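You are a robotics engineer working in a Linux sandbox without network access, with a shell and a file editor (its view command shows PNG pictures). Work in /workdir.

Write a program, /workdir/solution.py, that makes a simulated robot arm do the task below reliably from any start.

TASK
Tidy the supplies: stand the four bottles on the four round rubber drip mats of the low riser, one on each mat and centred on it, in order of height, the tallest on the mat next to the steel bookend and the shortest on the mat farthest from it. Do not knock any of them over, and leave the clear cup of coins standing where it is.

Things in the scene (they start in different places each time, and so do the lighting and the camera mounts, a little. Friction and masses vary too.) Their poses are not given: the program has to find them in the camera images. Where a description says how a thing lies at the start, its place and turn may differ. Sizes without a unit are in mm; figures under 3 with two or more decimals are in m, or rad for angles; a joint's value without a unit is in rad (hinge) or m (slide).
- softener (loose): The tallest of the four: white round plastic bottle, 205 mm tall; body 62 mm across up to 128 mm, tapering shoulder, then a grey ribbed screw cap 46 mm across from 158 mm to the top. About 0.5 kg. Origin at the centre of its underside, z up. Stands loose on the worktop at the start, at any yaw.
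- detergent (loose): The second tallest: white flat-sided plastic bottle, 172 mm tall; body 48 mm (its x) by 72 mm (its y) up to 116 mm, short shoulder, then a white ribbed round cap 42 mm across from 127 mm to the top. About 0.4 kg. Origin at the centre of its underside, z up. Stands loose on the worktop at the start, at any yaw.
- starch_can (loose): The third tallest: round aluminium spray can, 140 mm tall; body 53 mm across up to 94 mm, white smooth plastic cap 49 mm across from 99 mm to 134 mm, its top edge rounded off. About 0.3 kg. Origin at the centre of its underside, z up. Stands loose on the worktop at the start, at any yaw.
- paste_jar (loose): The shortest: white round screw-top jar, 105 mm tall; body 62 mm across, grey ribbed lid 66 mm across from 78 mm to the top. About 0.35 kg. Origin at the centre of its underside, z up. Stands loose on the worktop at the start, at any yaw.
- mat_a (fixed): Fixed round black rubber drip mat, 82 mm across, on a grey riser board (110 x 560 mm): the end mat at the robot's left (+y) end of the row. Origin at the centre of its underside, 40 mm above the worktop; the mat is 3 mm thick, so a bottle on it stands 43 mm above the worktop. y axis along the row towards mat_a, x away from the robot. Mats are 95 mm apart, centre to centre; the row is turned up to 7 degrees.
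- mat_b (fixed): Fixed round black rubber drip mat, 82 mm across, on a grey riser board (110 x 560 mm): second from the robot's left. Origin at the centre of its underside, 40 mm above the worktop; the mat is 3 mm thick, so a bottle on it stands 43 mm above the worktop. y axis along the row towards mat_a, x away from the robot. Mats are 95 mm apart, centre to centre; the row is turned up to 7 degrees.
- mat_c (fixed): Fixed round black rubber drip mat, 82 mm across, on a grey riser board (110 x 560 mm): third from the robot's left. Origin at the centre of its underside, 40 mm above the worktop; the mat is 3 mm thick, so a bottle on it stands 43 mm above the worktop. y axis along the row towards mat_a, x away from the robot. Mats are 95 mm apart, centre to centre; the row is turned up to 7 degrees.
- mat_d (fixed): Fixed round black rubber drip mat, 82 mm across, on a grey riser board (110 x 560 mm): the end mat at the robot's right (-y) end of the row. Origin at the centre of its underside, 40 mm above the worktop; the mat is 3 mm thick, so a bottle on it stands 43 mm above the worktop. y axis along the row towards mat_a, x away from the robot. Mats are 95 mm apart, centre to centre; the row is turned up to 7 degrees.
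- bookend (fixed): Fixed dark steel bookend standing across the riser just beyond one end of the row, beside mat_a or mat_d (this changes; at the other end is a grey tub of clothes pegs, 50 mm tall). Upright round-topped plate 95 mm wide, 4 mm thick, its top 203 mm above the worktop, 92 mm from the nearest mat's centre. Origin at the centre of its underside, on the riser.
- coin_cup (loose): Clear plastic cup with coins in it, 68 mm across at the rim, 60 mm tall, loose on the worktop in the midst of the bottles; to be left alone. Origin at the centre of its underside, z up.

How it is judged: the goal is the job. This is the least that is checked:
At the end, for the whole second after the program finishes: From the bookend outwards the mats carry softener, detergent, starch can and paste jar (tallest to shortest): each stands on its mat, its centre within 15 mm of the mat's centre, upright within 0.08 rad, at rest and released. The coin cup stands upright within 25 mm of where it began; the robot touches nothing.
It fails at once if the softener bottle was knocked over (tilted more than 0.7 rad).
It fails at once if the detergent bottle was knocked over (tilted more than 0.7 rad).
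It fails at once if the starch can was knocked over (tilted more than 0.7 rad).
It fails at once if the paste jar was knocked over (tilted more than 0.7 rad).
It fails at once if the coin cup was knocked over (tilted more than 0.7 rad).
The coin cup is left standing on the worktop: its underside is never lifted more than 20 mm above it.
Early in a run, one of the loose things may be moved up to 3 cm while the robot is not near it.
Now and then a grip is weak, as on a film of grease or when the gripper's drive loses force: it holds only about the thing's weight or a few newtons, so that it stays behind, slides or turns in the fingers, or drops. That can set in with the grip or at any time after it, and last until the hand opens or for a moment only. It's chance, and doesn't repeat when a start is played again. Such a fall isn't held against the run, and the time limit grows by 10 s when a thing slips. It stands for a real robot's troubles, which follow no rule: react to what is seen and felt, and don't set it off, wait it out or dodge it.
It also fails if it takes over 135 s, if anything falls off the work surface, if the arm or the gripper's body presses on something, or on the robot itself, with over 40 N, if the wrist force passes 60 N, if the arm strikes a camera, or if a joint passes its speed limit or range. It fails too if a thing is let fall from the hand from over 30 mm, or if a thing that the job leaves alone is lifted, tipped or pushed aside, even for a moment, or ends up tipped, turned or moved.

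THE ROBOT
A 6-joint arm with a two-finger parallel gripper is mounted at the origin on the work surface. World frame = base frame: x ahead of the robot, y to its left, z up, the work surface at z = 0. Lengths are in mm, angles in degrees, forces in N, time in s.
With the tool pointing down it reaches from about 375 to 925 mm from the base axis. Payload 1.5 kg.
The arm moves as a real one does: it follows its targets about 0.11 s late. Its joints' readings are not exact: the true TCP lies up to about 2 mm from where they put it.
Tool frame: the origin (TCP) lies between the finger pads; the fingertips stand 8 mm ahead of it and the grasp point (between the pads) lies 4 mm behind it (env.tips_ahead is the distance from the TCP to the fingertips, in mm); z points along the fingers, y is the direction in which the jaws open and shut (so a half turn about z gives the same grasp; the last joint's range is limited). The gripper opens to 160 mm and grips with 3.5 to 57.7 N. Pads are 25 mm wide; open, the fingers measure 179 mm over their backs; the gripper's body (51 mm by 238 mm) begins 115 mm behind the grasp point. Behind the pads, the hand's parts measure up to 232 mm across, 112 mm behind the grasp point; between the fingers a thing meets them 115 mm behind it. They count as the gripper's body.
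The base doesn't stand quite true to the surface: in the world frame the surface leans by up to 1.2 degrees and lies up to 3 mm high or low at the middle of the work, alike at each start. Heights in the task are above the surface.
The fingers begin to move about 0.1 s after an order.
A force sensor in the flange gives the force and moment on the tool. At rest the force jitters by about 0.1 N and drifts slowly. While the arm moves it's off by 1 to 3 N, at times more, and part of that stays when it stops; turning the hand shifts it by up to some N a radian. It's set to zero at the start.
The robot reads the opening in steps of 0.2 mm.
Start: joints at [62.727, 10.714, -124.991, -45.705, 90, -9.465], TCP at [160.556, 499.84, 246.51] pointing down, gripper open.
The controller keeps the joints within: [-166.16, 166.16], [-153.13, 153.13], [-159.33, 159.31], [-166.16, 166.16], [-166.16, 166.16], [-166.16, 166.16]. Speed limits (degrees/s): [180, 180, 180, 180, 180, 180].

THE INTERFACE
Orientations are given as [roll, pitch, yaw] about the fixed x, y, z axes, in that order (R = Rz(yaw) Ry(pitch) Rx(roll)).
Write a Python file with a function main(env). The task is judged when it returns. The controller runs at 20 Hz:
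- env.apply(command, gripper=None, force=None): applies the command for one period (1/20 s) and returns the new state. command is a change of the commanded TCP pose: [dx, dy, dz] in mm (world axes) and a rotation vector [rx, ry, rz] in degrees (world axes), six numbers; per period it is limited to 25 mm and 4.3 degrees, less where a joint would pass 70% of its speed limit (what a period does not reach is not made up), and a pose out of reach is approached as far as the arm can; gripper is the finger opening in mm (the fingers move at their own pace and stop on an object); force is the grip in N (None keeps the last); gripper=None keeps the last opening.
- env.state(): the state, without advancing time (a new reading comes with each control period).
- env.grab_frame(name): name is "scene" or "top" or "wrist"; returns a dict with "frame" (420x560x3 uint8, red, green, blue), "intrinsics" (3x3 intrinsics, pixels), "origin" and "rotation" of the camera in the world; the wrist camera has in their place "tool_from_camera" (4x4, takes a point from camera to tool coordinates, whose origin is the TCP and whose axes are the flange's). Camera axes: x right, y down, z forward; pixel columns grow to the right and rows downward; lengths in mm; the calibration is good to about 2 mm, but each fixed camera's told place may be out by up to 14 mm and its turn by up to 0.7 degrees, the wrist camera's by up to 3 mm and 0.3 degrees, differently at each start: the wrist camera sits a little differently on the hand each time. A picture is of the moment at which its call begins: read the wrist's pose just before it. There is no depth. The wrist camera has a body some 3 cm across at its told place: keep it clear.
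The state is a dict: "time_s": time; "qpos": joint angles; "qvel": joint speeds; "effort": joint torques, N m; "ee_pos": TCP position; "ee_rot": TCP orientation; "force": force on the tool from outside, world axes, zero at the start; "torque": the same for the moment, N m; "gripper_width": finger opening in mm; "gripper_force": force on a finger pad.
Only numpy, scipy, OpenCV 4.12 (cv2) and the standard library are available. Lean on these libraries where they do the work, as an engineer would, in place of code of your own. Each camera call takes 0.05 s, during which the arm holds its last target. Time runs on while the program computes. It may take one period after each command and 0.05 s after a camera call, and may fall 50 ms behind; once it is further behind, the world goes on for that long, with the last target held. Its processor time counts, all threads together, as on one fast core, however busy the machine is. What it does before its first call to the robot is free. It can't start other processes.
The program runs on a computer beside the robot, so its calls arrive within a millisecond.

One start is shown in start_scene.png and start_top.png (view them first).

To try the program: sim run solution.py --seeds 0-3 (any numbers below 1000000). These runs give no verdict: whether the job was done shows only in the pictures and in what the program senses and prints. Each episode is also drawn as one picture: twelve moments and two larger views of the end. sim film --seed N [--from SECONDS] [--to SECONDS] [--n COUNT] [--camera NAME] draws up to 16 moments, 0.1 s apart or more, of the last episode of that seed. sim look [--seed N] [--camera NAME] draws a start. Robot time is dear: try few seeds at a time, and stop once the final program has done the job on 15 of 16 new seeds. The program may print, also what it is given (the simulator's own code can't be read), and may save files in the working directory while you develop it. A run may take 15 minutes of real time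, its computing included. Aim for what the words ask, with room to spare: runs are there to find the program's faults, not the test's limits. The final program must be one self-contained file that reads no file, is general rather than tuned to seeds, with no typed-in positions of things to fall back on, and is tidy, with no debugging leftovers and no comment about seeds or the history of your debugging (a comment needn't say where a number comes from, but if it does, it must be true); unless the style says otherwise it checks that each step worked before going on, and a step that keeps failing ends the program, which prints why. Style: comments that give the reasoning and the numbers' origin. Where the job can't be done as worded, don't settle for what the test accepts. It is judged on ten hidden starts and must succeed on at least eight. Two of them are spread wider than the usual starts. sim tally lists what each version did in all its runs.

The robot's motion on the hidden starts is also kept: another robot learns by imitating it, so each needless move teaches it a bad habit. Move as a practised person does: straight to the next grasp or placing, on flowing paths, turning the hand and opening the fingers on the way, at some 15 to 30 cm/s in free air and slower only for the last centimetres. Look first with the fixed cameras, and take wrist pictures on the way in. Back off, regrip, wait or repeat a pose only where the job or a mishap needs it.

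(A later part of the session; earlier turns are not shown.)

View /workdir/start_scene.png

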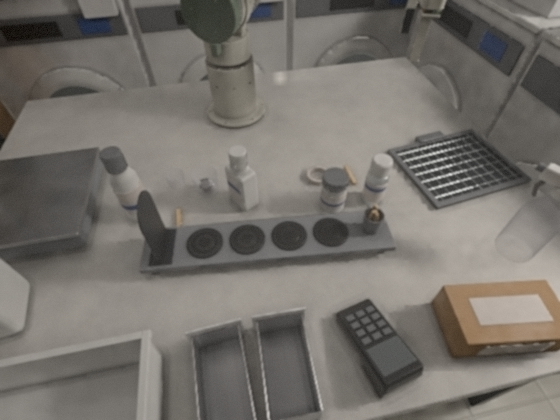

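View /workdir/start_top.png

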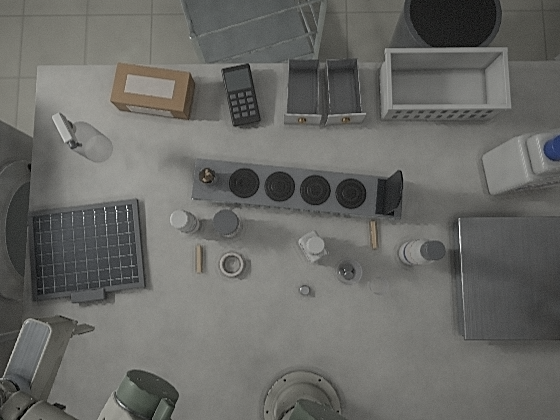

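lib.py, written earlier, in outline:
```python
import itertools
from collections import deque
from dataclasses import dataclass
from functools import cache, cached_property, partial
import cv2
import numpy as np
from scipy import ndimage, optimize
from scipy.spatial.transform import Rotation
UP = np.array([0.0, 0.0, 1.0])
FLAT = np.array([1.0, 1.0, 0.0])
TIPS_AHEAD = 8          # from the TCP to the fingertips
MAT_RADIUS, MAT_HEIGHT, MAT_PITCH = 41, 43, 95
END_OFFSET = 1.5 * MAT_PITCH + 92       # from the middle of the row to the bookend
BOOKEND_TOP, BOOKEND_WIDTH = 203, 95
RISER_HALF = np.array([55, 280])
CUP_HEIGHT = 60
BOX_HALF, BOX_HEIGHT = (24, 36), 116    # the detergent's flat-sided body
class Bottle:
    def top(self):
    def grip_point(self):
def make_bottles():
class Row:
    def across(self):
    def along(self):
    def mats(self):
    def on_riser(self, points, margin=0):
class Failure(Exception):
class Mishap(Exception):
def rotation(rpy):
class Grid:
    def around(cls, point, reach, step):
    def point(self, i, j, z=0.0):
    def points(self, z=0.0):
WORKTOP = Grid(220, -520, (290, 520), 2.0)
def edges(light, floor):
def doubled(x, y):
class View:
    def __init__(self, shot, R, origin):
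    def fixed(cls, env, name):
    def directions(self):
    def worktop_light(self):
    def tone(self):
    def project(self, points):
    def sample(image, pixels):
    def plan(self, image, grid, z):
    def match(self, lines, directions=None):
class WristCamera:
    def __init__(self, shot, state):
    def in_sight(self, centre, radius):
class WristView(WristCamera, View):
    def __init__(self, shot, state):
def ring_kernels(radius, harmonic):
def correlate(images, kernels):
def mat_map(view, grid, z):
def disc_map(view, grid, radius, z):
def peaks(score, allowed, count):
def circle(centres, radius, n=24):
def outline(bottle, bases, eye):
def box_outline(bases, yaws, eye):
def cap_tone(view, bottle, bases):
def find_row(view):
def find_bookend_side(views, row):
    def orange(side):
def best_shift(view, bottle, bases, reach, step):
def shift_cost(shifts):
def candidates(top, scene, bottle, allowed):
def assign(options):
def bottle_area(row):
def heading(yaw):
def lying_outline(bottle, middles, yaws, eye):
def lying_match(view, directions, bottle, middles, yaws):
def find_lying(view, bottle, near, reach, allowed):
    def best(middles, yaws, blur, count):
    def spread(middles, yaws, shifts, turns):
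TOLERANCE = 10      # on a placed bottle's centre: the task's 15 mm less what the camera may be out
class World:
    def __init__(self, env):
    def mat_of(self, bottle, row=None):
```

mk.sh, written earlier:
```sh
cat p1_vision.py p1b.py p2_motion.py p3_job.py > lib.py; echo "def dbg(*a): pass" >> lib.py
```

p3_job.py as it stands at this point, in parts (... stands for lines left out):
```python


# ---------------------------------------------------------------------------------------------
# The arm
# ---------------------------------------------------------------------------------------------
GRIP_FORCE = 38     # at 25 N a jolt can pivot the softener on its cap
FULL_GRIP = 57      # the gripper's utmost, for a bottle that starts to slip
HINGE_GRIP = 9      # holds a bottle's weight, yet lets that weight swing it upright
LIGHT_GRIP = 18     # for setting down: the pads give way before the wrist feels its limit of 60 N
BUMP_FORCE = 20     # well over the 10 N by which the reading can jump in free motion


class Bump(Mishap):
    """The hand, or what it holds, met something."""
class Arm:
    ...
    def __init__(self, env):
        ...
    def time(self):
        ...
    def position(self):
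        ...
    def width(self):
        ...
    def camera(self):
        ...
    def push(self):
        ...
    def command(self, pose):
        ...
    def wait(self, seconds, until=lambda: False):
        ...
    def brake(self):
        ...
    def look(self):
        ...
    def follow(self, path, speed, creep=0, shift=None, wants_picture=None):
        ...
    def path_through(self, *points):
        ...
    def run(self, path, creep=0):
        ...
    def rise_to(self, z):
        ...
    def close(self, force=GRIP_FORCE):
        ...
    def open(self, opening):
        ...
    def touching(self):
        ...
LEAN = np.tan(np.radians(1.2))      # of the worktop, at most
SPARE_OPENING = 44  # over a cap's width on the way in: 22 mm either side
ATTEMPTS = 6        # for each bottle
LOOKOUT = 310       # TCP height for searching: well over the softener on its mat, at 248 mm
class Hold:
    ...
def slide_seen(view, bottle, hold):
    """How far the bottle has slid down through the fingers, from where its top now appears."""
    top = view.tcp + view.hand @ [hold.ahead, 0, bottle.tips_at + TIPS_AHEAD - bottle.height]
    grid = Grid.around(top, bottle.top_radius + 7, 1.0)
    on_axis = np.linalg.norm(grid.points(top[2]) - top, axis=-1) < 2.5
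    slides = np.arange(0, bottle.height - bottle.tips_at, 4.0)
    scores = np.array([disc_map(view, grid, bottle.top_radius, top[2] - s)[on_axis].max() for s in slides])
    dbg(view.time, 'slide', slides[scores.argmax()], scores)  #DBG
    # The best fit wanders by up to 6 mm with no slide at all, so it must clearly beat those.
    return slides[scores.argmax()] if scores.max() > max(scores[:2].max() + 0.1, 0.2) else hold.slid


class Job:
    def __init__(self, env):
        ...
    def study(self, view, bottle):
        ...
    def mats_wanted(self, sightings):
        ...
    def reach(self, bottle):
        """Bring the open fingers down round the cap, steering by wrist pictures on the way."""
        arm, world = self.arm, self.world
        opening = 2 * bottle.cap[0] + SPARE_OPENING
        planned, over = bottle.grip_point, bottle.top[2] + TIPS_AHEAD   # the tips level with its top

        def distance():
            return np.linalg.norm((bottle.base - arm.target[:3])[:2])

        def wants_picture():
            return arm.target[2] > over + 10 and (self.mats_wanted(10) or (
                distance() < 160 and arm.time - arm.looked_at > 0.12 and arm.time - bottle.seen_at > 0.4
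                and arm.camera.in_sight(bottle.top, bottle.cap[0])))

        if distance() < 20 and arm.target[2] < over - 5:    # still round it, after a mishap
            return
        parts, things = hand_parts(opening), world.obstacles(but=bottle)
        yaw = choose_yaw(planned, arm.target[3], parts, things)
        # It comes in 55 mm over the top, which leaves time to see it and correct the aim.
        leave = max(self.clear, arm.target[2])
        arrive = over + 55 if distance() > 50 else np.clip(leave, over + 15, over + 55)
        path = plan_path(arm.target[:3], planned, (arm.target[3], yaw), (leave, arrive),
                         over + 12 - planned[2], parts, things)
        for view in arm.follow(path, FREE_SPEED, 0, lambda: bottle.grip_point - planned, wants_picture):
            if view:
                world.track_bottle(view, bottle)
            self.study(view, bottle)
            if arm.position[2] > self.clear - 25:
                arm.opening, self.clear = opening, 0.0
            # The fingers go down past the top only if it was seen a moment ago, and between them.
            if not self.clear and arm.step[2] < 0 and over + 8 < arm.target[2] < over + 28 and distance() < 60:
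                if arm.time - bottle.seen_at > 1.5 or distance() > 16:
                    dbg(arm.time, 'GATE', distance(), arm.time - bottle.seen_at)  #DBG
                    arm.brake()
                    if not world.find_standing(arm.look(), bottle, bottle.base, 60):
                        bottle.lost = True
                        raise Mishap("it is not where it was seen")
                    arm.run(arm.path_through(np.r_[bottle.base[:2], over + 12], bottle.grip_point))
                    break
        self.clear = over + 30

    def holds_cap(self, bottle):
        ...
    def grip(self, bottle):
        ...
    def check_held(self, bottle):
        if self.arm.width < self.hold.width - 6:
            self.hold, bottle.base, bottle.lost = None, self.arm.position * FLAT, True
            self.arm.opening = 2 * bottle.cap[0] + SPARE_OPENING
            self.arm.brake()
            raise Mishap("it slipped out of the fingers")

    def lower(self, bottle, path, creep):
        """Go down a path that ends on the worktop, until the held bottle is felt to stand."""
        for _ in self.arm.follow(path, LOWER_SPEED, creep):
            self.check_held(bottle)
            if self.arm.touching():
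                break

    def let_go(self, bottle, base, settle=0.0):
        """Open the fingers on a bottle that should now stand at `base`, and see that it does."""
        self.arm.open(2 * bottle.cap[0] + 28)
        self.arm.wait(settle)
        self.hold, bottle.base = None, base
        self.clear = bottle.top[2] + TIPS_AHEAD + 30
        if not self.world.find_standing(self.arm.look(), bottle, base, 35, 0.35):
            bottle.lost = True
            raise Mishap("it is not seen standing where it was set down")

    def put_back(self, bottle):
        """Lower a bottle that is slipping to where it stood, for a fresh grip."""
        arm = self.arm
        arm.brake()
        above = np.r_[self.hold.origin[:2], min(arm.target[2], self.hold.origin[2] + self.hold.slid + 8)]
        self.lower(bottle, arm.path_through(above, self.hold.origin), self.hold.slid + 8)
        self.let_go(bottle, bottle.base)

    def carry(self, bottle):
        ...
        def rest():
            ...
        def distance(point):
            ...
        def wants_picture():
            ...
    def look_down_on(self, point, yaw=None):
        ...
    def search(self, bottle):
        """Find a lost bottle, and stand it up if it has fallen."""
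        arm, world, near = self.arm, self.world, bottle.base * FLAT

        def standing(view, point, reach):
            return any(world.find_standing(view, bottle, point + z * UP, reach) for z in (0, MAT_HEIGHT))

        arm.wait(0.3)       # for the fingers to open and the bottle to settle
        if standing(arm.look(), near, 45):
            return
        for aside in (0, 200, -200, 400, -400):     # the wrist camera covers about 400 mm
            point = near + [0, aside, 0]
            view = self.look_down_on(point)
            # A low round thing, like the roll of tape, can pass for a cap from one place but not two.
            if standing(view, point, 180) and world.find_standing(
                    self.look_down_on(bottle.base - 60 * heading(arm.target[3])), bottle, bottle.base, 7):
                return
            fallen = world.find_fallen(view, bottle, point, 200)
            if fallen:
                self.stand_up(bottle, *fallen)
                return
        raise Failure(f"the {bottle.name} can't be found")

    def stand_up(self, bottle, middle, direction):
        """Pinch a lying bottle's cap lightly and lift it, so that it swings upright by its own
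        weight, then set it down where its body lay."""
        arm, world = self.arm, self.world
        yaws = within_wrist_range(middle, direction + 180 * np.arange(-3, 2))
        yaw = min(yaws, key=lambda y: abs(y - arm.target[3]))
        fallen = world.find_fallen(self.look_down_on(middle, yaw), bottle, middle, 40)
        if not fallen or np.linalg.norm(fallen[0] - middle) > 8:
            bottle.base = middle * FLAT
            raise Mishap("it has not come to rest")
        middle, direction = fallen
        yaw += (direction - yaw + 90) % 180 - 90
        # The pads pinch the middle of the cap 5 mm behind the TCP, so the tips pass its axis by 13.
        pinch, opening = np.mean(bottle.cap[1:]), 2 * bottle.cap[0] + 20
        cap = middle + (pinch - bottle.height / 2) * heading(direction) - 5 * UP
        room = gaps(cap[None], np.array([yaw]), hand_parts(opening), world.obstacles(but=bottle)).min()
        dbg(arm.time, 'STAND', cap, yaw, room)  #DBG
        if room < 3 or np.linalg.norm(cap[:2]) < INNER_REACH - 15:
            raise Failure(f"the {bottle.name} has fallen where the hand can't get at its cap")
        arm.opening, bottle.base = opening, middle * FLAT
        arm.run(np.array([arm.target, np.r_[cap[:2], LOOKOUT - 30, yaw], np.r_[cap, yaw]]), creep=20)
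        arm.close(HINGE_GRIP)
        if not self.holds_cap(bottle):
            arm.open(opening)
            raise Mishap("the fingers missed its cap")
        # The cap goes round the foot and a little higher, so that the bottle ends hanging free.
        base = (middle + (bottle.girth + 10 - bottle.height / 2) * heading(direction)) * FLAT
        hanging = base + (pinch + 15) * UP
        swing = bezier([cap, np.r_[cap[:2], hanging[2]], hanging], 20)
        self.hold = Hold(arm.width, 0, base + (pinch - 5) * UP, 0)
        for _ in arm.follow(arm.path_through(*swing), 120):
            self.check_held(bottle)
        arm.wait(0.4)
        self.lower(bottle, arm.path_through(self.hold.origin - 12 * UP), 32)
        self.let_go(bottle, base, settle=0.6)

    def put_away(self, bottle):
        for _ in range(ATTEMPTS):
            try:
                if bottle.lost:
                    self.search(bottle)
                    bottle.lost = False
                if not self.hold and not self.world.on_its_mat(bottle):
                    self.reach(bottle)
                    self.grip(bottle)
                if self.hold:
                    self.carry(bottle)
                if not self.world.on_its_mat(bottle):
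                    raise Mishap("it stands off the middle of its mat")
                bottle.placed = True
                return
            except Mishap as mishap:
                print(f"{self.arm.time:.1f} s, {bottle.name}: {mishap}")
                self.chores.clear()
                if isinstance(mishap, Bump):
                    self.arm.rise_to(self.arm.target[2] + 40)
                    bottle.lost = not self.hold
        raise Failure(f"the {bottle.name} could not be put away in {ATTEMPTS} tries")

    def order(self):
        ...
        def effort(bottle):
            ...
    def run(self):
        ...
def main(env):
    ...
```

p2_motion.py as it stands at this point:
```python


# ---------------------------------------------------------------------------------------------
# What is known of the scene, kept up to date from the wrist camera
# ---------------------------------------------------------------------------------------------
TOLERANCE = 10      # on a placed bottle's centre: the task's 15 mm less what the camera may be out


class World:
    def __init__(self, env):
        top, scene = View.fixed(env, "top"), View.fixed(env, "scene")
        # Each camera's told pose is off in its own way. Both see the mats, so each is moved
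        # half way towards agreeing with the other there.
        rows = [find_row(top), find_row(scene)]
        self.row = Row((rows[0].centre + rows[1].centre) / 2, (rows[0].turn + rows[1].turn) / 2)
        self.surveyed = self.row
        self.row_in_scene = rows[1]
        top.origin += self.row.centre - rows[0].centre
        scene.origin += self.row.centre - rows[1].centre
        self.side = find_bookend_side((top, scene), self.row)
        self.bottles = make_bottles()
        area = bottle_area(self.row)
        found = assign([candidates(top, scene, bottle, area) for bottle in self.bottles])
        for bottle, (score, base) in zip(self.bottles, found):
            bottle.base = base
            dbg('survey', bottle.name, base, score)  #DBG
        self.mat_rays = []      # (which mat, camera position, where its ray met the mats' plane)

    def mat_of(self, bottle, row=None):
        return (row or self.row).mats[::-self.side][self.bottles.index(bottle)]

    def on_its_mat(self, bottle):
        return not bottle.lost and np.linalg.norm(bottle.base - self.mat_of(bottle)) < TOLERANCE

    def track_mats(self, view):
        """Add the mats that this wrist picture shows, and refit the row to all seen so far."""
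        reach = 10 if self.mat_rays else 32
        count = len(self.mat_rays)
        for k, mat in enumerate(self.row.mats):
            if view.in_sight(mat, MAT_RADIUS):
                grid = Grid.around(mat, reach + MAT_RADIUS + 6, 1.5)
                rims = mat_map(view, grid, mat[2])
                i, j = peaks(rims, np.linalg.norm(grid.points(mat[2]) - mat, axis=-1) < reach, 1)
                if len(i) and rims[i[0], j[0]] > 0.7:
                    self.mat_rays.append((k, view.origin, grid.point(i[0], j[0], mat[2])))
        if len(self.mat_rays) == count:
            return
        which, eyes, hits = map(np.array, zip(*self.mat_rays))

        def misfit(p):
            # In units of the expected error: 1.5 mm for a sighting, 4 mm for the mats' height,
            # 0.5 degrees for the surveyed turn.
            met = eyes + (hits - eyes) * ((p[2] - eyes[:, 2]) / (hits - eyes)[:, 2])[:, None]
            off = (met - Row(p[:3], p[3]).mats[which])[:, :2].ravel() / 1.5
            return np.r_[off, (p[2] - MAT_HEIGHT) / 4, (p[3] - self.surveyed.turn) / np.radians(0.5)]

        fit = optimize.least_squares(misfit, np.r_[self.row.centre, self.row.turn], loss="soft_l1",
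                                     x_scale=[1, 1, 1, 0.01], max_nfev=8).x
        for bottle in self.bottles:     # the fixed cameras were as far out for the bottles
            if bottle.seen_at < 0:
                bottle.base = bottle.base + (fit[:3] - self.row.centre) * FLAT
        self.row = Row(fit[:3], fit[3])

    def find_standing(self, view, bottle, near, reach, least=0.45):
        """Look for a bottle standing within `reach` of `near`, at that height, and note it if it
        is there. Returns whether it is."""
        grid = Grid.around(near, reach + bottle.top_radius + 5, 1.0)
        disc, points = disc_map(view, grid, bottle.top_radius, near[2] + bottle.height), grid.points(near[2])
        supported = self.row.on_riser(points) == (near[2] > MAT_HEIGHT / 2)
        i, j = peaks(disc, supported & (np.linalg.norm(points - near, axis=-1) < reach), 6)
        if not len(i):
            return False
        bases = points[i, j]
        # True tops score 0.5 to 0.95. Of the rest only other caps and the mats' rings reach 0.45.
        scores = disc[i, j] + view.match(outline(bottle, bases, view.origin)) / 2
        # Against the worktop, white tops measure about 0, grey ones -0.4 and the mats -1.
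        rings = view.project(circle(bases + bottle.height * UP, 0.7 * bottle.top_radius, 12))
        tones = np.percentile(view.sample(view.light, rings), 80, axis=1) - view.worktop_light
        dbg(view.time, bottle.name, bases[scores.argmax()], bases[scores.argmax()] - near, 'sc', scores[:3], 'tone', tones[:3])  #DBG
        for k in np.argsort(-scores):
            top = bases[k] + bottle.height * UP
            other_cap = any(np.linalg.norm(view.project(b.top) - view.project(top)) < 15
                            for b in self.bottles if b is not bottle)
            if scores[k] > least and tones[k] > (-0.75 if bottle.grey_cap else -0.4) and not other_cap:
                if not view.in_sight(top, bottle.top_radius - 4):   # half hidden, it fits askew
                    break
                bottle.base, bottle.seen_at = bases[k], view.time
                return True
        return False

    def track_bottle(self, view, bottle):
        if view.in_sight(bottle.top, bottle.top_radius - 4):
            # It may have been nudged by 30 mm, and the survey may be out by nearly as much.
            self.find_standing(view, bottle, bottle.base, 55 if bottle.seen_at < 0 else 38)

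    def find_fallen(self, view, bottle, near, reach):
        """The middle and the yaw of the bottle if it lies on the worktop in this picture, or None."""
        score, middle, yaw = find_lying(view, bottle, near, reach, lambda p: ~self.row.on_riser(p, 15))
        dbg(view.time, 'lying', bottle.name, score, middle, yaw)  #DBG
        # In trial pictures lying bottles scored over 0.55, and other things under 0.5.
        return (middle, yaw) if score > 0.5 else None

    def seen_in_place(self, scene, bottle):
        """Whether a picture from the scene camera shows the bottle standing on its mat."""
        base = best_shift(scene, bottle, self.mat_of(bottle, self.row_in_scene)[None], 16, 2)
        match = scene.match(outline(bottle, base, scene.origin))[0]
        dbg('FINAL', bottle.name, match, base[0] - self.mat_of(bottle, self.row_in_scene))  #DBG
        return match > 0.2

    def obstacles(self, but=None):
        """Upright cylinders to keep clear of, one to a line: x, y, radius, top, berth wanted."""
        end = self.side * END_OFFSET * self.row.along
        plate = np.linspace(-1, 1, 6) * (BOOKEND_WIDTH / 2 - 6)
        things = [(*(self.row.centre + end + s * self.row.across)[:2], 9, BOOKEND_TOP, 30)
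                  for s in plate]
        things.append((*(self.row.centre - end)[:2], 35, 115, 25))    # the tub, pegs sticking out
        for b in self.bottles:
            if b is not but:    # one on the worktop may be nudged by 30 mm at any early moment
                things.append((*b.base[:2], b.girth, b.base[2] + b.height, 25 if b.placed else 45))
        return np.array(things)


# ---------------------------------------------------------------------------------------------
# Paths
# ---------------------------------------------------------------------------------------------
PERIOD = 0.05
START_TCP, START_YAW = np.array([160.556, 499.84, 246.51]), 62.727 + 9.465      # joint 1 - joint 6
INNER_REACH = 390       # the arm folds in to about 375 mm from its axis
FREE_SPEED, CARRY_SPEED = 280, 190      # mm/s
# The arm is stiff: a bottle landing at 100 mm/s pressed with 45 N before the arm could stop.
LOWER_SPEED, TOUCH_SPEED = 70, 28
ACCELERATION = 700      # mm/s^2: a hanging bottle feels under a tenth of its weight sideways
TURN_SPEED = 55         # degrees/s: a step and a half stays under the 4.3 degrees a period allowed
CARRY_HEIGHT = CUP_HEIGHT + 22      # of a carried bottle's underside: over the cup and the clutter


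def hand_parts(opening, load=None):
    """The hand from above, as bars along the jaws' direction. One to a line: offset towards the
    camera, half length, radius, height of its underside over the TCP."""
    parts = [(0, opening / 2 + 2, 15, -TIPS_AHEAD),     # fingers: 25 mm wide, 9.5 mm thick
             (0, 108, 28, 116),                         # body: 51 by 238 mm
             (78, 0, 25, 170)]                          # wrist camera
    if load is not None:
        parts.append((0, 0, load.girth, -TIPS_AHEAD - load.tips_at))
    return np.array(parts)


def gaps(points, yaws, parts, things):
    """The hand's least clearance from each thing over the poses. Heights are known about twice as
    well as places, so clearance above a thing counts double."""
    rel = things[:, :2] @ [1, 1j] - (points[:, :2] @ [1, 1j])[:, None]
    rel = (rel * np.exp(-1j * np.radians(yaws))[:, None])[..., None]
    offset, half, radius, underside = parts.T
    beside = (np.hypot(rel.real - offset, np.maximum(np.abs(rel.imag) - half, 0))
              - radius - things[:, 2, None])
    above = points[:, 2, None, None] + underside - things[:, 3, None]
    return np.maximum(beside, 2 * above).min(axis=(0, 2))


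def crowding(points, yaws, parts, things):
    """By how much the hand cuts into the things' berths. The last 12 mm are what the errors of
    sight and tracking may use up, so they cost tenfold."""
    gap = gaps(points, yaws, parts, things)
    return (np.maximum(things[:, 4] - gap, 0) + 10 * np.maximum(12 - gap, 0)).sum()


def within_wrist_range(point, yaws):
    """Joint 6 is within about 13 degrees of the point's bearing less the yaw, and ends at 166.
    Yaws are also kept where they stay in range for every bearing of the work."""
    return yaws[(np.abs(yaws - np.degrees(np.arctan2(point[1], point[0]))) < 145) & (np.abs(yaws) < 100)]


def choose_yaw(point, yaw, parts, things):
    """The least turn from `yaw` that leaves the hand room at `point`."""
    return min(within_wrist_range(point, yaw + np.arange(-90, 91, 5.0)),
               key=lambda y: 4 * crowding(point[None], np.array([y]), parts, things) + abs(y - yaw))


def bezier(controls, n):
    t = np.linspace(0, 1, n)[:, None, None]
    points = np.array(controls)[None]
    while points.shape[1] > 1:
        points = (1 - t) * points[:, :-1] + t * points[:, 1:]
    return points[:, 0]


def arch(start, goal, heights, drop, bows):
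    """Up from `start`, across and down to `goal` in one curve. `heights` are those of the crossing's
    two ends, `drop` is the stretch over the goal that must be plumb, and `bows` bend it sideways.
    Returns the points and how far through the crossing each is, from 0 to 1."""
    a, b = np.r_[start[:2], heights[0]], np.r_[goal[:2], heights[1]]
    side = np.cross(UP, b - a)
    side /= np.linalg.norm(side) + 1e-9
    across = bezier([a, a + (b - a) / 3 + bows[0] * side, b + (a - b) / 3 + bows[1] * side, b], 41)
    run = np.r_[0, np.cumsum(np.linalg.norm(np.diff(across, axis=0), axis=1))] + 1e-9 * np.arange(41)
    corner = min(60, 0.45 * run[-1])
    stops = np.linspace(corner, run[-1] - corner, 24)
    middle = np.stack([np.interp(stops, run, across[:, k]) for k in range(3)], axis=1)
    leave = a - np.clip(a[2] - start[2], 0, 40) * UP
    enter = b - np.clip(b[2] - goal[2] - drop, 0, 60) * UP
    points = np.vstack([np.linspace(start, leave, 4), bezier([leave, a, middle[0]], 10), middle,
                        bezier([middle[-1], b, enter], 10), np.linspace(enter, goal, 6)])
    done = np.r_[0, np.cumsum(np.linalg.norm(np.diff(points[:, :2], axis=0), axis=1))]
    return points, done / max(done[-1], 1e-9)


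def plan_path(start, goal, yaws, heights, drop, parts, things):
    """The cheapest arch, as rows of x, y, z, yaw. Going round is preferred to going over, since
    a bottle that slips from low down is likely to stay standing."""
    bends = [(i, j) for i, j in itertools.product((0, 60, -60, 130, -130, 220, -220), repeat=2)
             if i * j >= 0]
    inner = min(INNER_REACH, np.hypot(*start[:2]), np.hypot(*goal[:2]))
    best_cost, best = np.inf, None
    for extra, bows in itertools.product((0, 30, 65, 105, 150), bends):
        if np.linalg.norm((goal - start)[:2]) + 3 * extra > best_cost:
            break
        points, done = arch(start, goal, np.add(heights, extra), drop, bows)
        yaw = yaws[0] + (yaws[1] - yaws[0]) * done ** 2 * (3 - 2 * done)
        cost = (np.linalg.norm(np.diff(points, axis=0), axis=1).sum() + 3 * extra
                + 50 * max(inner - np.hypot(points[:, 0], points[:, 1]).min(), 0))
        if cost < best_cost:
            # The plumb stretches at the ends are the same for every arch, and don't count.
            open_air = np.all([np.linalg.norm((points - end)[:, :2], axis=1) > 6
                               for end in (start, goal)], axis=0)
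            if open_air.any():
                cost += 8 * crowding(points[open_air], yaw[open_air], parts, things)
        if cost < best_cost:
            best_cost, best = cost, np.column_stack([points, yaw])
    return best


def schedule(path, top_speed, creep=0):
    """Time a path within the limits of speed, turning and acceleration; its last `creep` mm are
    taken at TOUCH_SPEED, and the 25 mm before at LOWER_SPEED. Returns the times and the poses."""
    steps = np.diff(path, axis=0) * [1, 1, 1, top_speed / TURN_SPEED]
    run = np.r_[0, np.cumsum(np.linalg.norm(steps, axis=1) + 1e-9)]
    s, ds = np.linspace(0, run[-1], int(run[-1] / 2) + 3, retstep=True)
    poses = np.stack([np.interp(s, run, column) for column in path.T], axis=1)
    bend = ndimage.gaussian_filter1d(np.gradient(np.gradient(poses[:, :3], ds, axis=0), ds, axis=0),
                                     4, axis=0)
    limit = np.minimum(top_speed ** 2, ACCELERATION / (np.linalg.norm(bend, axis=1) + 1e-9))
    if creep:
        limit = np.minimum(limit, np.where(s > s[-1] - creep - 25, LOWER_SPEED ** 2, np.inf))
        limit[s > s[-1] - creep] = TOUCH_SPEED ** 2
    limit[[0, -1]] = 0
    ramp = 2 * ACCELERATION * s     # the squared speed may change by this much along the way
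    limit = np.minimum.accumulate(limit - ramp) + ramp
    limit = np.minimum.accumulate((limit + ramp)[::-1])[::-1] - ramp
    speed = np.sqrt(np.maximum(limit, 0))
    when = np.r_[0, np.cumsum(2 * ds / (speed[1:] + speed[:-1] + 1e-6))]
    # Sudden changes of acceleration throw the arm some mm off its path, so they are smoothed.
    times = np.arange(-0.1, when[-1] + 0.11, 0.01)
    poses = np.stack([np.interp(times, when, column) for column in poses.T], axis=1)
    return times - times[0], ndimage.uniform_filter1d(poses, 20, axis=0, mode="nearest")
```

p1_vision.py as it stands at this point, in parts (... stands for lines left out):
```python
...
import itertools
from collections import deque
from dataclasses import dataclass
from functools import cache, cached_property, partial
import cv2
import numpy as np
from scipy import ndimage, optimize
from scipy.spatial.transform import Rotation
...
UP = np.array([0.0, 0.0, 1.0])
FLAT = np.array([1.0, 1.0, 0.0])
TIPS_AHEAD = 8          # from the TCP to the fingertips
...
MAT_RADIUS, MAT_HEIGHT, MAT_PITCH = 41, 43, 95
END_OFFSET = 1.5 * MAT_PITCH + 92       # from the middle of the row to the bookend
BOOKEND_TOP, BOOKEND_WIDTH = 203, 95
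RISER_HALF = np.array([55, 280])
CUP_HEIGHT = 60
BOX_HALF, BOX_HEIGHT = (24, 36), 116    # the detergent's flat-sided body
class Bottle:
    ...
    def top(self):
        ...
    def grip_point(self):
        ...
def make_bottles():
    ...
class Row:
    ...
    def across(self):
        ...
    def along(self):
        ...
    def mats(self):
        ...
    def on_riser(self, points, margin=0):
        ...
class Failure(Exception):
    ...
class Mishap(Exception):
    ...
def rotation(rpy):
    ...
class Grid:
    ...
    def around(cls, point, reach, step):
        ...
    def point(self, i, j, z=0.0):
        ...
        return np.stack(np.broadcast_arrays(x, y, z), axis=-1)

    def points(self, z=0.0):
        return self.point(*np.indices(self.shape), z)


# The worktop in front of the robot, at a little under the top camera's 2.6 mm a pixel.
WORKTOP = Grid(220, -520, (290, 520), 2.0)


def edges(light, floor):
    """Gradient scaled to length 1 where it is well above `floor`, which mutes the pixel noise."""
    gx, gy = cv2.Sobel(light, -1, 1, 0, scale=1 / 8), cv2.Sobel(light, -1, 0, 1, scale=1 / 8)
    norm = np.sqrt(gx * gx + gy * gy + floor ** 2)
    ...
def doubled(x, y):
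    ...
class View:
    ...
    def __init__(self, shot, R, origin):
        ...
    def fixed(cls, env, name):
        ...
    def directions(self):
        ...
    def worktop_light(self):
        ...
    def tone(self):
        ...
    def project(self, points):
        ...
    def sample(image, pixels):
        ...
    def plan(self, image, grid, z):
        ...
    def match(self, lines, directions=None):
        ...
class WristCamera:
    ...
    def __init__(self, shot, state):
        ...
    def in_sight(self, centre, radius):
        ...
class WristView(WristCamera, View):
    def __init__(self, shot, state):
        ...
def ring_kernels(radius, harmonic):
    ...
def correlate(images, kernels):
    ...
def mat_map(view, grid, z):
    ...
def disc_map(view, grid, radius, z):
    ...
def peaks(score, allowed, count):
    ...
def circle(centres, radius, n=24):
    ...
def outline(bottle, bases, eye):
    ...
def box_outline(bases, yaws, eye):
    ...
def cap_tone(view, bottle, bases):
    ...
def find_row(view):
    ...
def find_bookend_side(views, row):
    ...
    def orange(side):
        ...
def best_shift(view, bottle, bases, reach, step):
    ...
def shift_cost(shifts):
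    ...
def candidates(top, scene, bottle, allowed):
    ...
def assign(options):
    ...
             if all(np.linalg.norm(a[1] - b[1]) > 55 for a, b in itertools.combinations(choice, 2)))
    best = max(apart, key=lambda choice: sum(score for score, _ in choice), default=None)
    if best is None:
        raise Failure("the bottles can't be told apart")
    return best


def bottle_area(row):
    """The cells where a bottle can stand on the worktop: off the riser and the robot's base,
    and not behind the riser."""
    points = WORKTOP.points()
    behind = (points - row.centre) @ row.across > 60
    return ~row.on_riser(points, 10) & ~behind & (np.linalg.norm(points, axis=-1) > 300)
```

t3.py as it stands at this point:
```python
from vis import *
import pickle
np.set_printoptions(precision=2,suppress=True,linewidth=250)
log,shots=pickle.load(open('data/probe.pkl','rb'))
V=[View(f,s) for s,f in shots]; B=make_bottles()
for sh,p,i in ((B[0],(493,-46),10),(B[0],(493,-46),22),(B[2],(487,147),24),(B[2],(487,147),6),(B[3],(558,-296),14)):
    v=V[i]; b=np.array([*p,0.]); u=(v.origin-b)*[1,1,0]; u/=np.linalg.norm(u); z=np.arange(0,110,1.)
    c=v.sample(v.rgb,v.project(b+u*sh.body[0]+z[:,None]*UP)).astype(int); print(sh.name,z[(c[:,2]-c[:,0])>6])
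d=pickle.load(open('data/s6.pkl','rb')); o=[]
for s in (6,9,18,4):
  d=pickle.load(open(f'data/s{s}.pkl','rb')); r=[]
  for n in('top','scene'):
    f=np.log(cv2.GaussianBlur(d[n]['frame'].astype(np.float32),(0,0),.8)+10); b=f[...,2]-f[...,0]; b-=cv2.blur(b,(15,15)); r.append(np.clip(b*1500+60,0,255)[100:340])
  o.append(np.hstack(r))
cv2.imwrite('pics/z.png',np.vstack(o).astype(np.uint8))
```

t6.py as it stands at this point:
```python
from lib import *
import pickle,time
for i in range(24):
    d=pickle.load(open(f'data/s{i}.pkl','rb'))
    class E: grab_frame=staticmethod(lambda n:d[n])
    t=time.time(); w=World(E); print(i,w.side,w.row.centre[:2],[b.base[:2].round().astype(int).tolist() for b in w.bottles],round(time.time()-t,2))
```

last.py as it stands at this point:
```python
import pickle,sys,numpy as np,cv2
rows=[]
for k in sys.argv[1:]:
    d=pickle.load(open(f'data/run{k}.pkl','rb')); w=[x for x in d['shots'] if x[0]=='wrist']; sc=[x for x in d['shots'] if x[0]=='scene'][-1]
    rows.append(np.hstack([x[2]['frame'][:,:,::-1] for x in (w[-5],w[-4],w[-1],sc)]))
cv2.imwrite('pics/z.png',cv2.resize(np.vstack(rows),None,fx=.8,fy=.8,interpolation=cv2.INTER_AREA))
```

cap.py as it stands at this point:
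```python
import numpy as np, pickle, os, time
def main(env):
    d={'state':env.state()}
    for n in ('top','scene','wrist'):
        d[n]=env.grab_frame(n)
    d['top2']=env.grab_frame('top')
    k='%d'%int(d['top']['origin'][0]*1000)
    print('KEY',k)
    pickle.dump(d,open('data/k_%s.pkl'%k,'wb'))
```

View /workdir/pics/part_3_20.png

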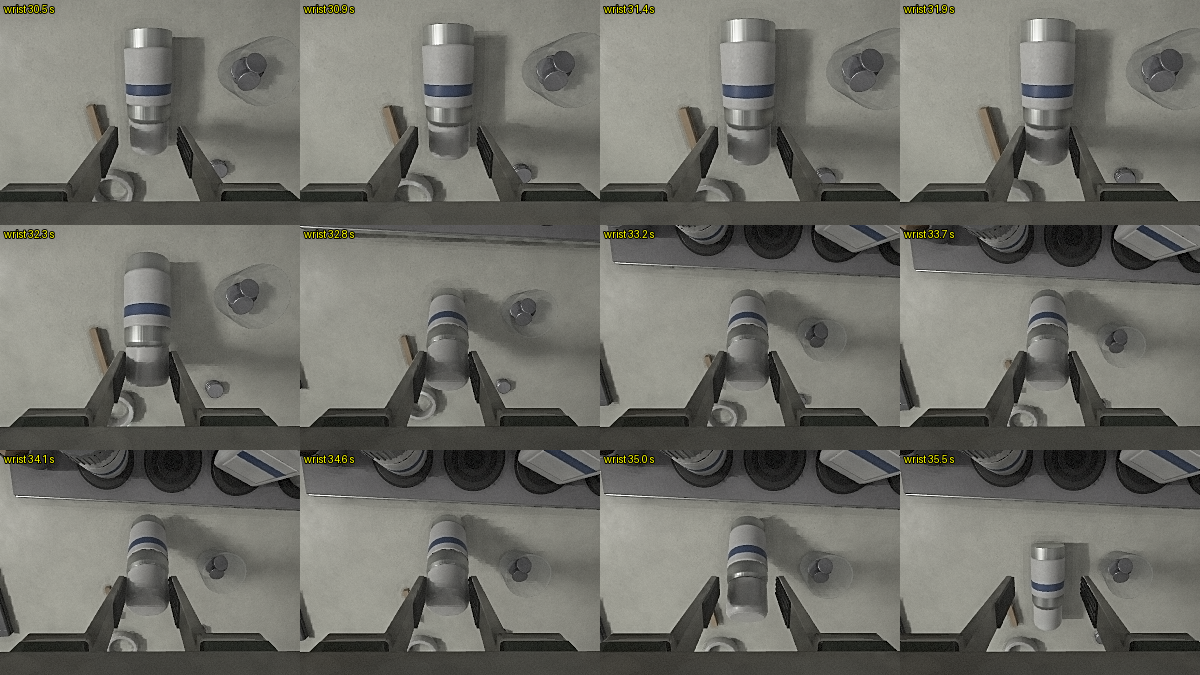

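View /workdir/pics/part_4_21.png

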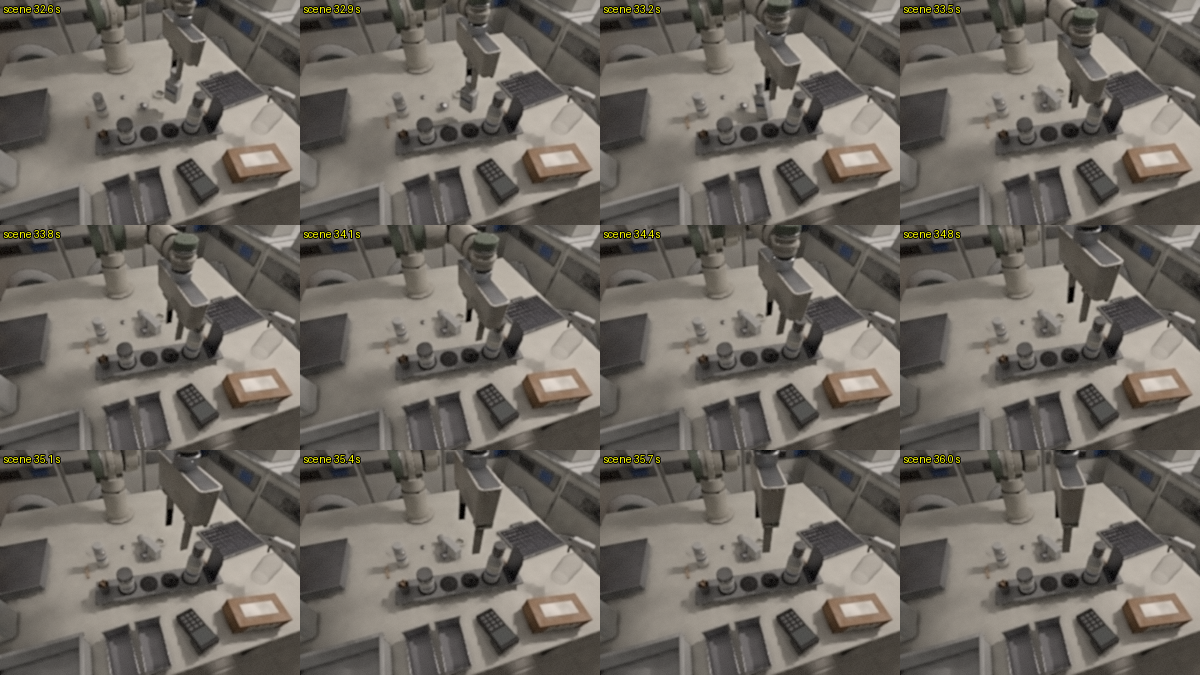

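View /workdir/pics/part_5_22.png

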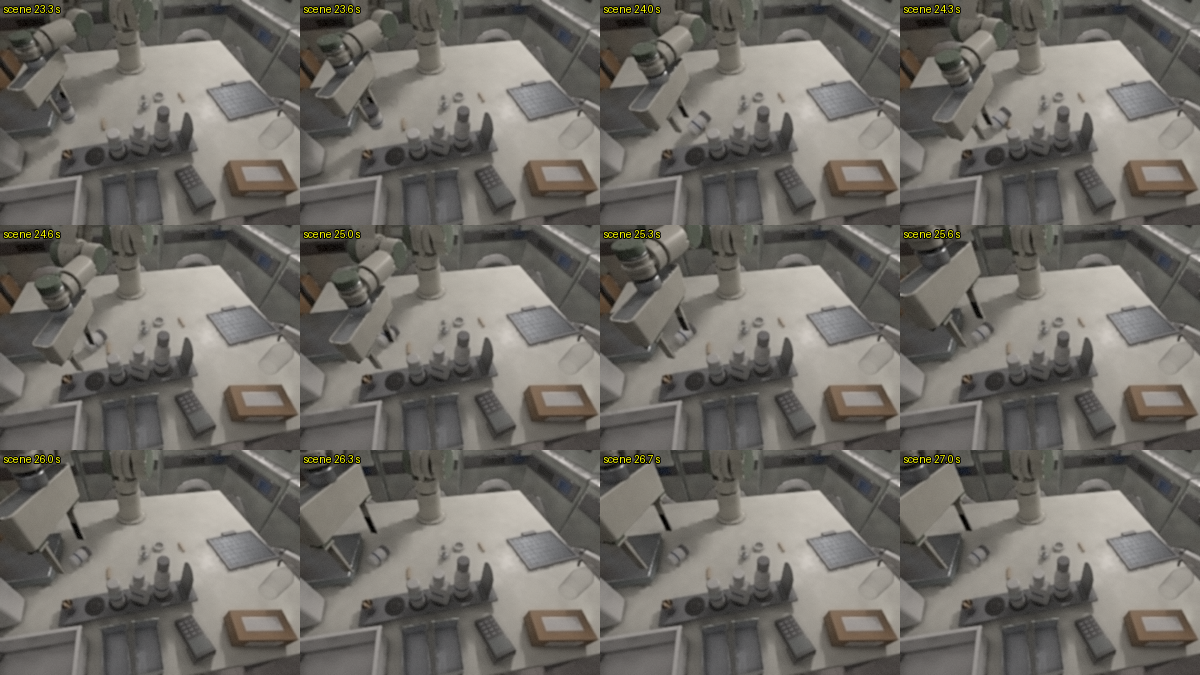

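```bash
cd /workdir; python3 - <<'E'
s=open('p3_job.py').read()
s=s.replace("HINGE_GRIP = 9      # holds a bottle's weight, yet lets that weight swing it upright","HINGE_GRIP = 6      # lifts one end of a lying bottle, yet lets it turn between the pads")
s=s.replace('''        """Pinch a lying bottle's cap lightly and lift it, so that it swings upright by its own
        weight, then set it down where its body lay."""''','''        """Pinch a lying bottle's cap lightly, as a hinge, and swing it upright about its foot."""''')
a=s.index("        # The cap goes round the foot"); b=s.index("    def put_away")
s=s[:a]+'''        # The cap goes round the foot's lower edge, 3 mm short so that the foot stays pressed down.
        # Over the first 40 degrees the foot is drawn along, to end where the body lay, which is clear.
        tilt, lift = np.linspace(0, np.pi / 2, 19)[:, None], middle[2]
        foot = (middle - bottle.height / 2 * heading(direction)) * FLAT
        along = ((pinch - 3) * np.cos(tilt) - lift * np.sin(tilt)
                 + 2 * lift * np.minimum(tilt / np.radians(40), 1))
        swing = foot + along * heading(direction) + ((pinch - 3) * np.sin(tilt) + lift * np.cos(tilt) - 5) * UP
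        self.hold = Hold(arm.width, 0, swing[-1], 0)
        for _ in arm.follow(arm.path_through(*swing[1:]), 100):
            self.check_held(bottle)
        self.let_go(bottle, swing[-1] * FLAT, settle=0.6)

'''+s[b:]
a=s.index("    def lower("); b=s.index("    def let_go")
s=s[:a]+s[b:]
s=s.replace('''        self.lower(bottle, arm.path_through(above, self.hold.origin), self.hold.slid + 8)
''','''        for _ in arm.follow(arm.path_through(above, self.hold.origin), LOWER_SPEED, self.hold.slid + 8):
            self.check_held(bottle)
            if arm.touching():
                break
''')
s=s.replace('''        for aside in (0, 200, -200, 400, -400):     # the wrist camera covers about 400 mm
            point = near + [0, aside, 0]
''','''        # A picture covers some 400 mm. A round bottle may have rolled, mostly towards the robot.
        for aside in ((0, 0), (-150, 0), (0, 250), (0, -250)):
            point = near + [*aside, 0]
''').replace("; mostly","")
s=s.replace("A round bottle may have rolled, mostly towards the robot.","A round bottle may have rolled farther than that.")
s=s.replace("bottle.height - bottle.tips_at, 4.0)","bottle.height - bottle.tips_at, 5.0)")
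s=s.replace('''            # The fingers go down past the top only if it was seen a moment ago, and between them.
            if not self.clear and arm.step[2] < 0 and over + 8 < arm.target[2] < over + 28 and distance() < 60:
''','''            # The fingers go down past the top only if it was seen a moment ago, between them, and no
            # neighbour has turned out to be in their way.
            if not self.clear and arm.step[2] < 0 and over + 8 < arm.target[2] < over + 28 and distance() < 60:
                if room() < min(5, planned_room - 10):
                    arm.brake()
                    raise Mishap("a neighbour is nearer than it was")
''')
s=s.replace('''                         over + 12 - planned[2], parts, things)
''','''                         over + 12 - planned[2], parts, things)

        def room():
            return gaps(bottle.grip_point[None], np.array([yaw]), parts, world.obstacles(but=bottle)).min()

        planned_room = room()
        dbg(arm.time, 'room', bottle.name, planned_room)  #DBG
''')
open('p3_job.py','w').write(s)
s=open('p2_motion.py').read()
s=s.replace('''        score, middle, yaw = find_lying(view, bottle, near, reach, lambda p: ~self.row.on_riser(p, 15))
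''','''        def allowed(points):
            pixels = view.project(points)
            return ((pixels > 30) & (pixels < (530, 350))).all(-1) & ~self.row.on_riser(points, 15)

        score, middle, yaw = find_lying(view, bottle, near, reach, allowed)
''').replace("# In trial pictures lying bottles scored over 0.55, and other things under 0.5.","# Lying bottles in plain view score 0.55 to 0.8, other things seldom over 0.5.").replace("if score > 0.5 else","if score > 0.53 else")
open('p2_motion.py','w').write(s)
s=open('p1_vision.py').read()
a=s.index("def bottle_area")
s=s[:a]+'''def bottle_area(row):
    """The cells where a bottle can stand: off the riser, and clear of the robot's base."""
    points = WORKTOP.points()
    return ~row.on_riser(points, 10) & (np.linalg.norm(points, axis=-1) > 300)
'''
s=s.replace("Grid(220, -520, (290, 520), 2.0)","Grid(220, -520, (280, 520), 2.0)")
open('p1_vision.py','w').write(s)
E
sh mk.sh; sed -i "/top2/d; s/('top','scene','wrist')/('top','scene')/" cap.py; sim run cap.py --seeds 24-103 > cap.log; python3 - <<'E'
import re,os
for s,k in re.findall(r'seed (\d+):.*?KEY (\d+)',open('cap.log').read(),re.S): os.rename(f'data/k_{k}.pkl',f'data/s{s}.pkl')
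E
cat > t6.py <<'E'
import lib
from lib import *
import pickle,time
_a=lib.assign; R=[]
def A(o):
    b=_a(o); sb=sum(x[0] for x in b); m=[]
    for n in range(4):
        oo=list(o); oo[n]=[x for x in o[n] if np.linalg.norm(x[1]-b[n][1])>25]
        try: m.append(sb-sum(x[0] for x in _a(oo)))
        except Failure: m.append(9)
    global M,S; M=m; S=[x[0] for x in b]; return b
lib.assign=A
for i in range(104):
    d=pickle.load(open(f'data/s{i}.pkl','rb'))
    class E: grab_frame=staticmethod(lambda n:d[n])
    w=World(E); sc=View.fixed(E,'scene'); sc.origin+=w.row.centre-w.row_in_scene.centre
    im=cv2.resize(sc.rgb,None,fx=2,fy=2)
    for b,col in zip(w.bottles,[(255,0,0),(0,255,0),(0,255,255),(255,255,0)]):
        for ln in outline(b,b.base[None],sc.origin): cv2.polylines(im,[np.int32((sc.project(ln[0])*2+.5)*8)],False,col,1,cv2.LINE_AA,3)
    cv2.circle(im,np.int32(sc.project(w.mat_of(w.bottles[0]))*2),8,(255,0,0),-1)
    im=im[160:620,40:980].copy(); cv2.putText(im,str(i),(5,30),0,1,(255,255,0),2)
    R.append((min(M),i,np.round(M,2),np.round(S,2),im,np.array([b.base[:2] for b in w.bottles]),w.row.centre))
R.sort(key=lambda r:r[0])
for r in R[:12]: print(r[1:4])
P=np.vstack([r[5] for r in R]); print(P.min(0),P.max(0),np.hypot(*P.T).min()); C=np.array([r[6] for r in R]); print(C.min(0),C.max(0))
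print(sorted((round(min(np.linalg.norm(a-b) for a,b in itertools.combinations(r[5],2))),r[1]) for r in R)[:8], sorted((round(r[6][0]),r[1]) for r in R)[:6],sorted((round(np.hypot(*r[5].T).min()),r[1]) for r in R)[:6])
cv2.imwrite('pics/z.png',cv2.resize(np.vstack([np.hstack([r[4] for r in R[k*3:k*3+3]]) for k in range(4)])[:,:,::-1],None,fx=.68,fy=.68,interpolation=cv2.INTER_AREA))
E
python3 t6.py
```

View /workdir/pics/z.png

```text
(38, array([1.67, 0.01, 0.9 , 1.67]), array([2.42, 0.98, 1.89, 2.37]))
(26, array([1.05, 0.34, 0.13, 1.95]), array([1.9 , 1.68, 1.06, 2.88]))
(79, array([2.05, 0.22, 0.85, 2.1 ]), array([2.46, 1.39, 1.9 , 2.97]))
(81, array([1.28, 0.23, 0.65, 1.61]), array([2.06, 1.15, 1.54, 2.49]))
(73, array([1.48, 0.24, 1.03, 2.39]), array([2.16, 1.23, 2.03, 2.92]))
(63, array([1.59, 0.3 , 0.99, 1.55]), array([2.58, 1.53, 1.84, 2.29]))
(28, array([1.63, 0.3 , 0.65, 1.91]), array([2.4 , 1.27, 2.2 , 2.7 ]))
(60, array([1.13, 0.31, 0.94, 1.33]), array([1.98, 1.27, 1.76, 2.51]))
(1, array([1.34, 0.35, 0.76, 1.59]), array([2.19, 1.39, 2.05, 2.58]))
(45, array([1.92, 0.35, 1.23, 1.67]), array([2.62, 1.47, 2.13, 2.74]))
(86, array([1.46, 0.37, 0.51, 1.5 ]), array([2.23, 1.23, 1.55, 2.49]))
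(18, array([1.19, 0.4 , 1.28, 1.27]), array([1.94, 1.44, 2.26, 2.33]))
[ 314. -354.] [576. 384.] 336.2677504608493
[ 527. -165.   43.] [667. 169.  43.]
[(89, 74), (90, 53), (91, 18), (93, 34), (96, 26), (97, 30), (97, 50), (98, 11)] [(527, 18), (549, 32), (550, 30), (552, 97), (555, 80), (558, 91)] [(336, 38), (412, 41), (416, 91), (417, 40), (418, 30), (419, 45)]
```

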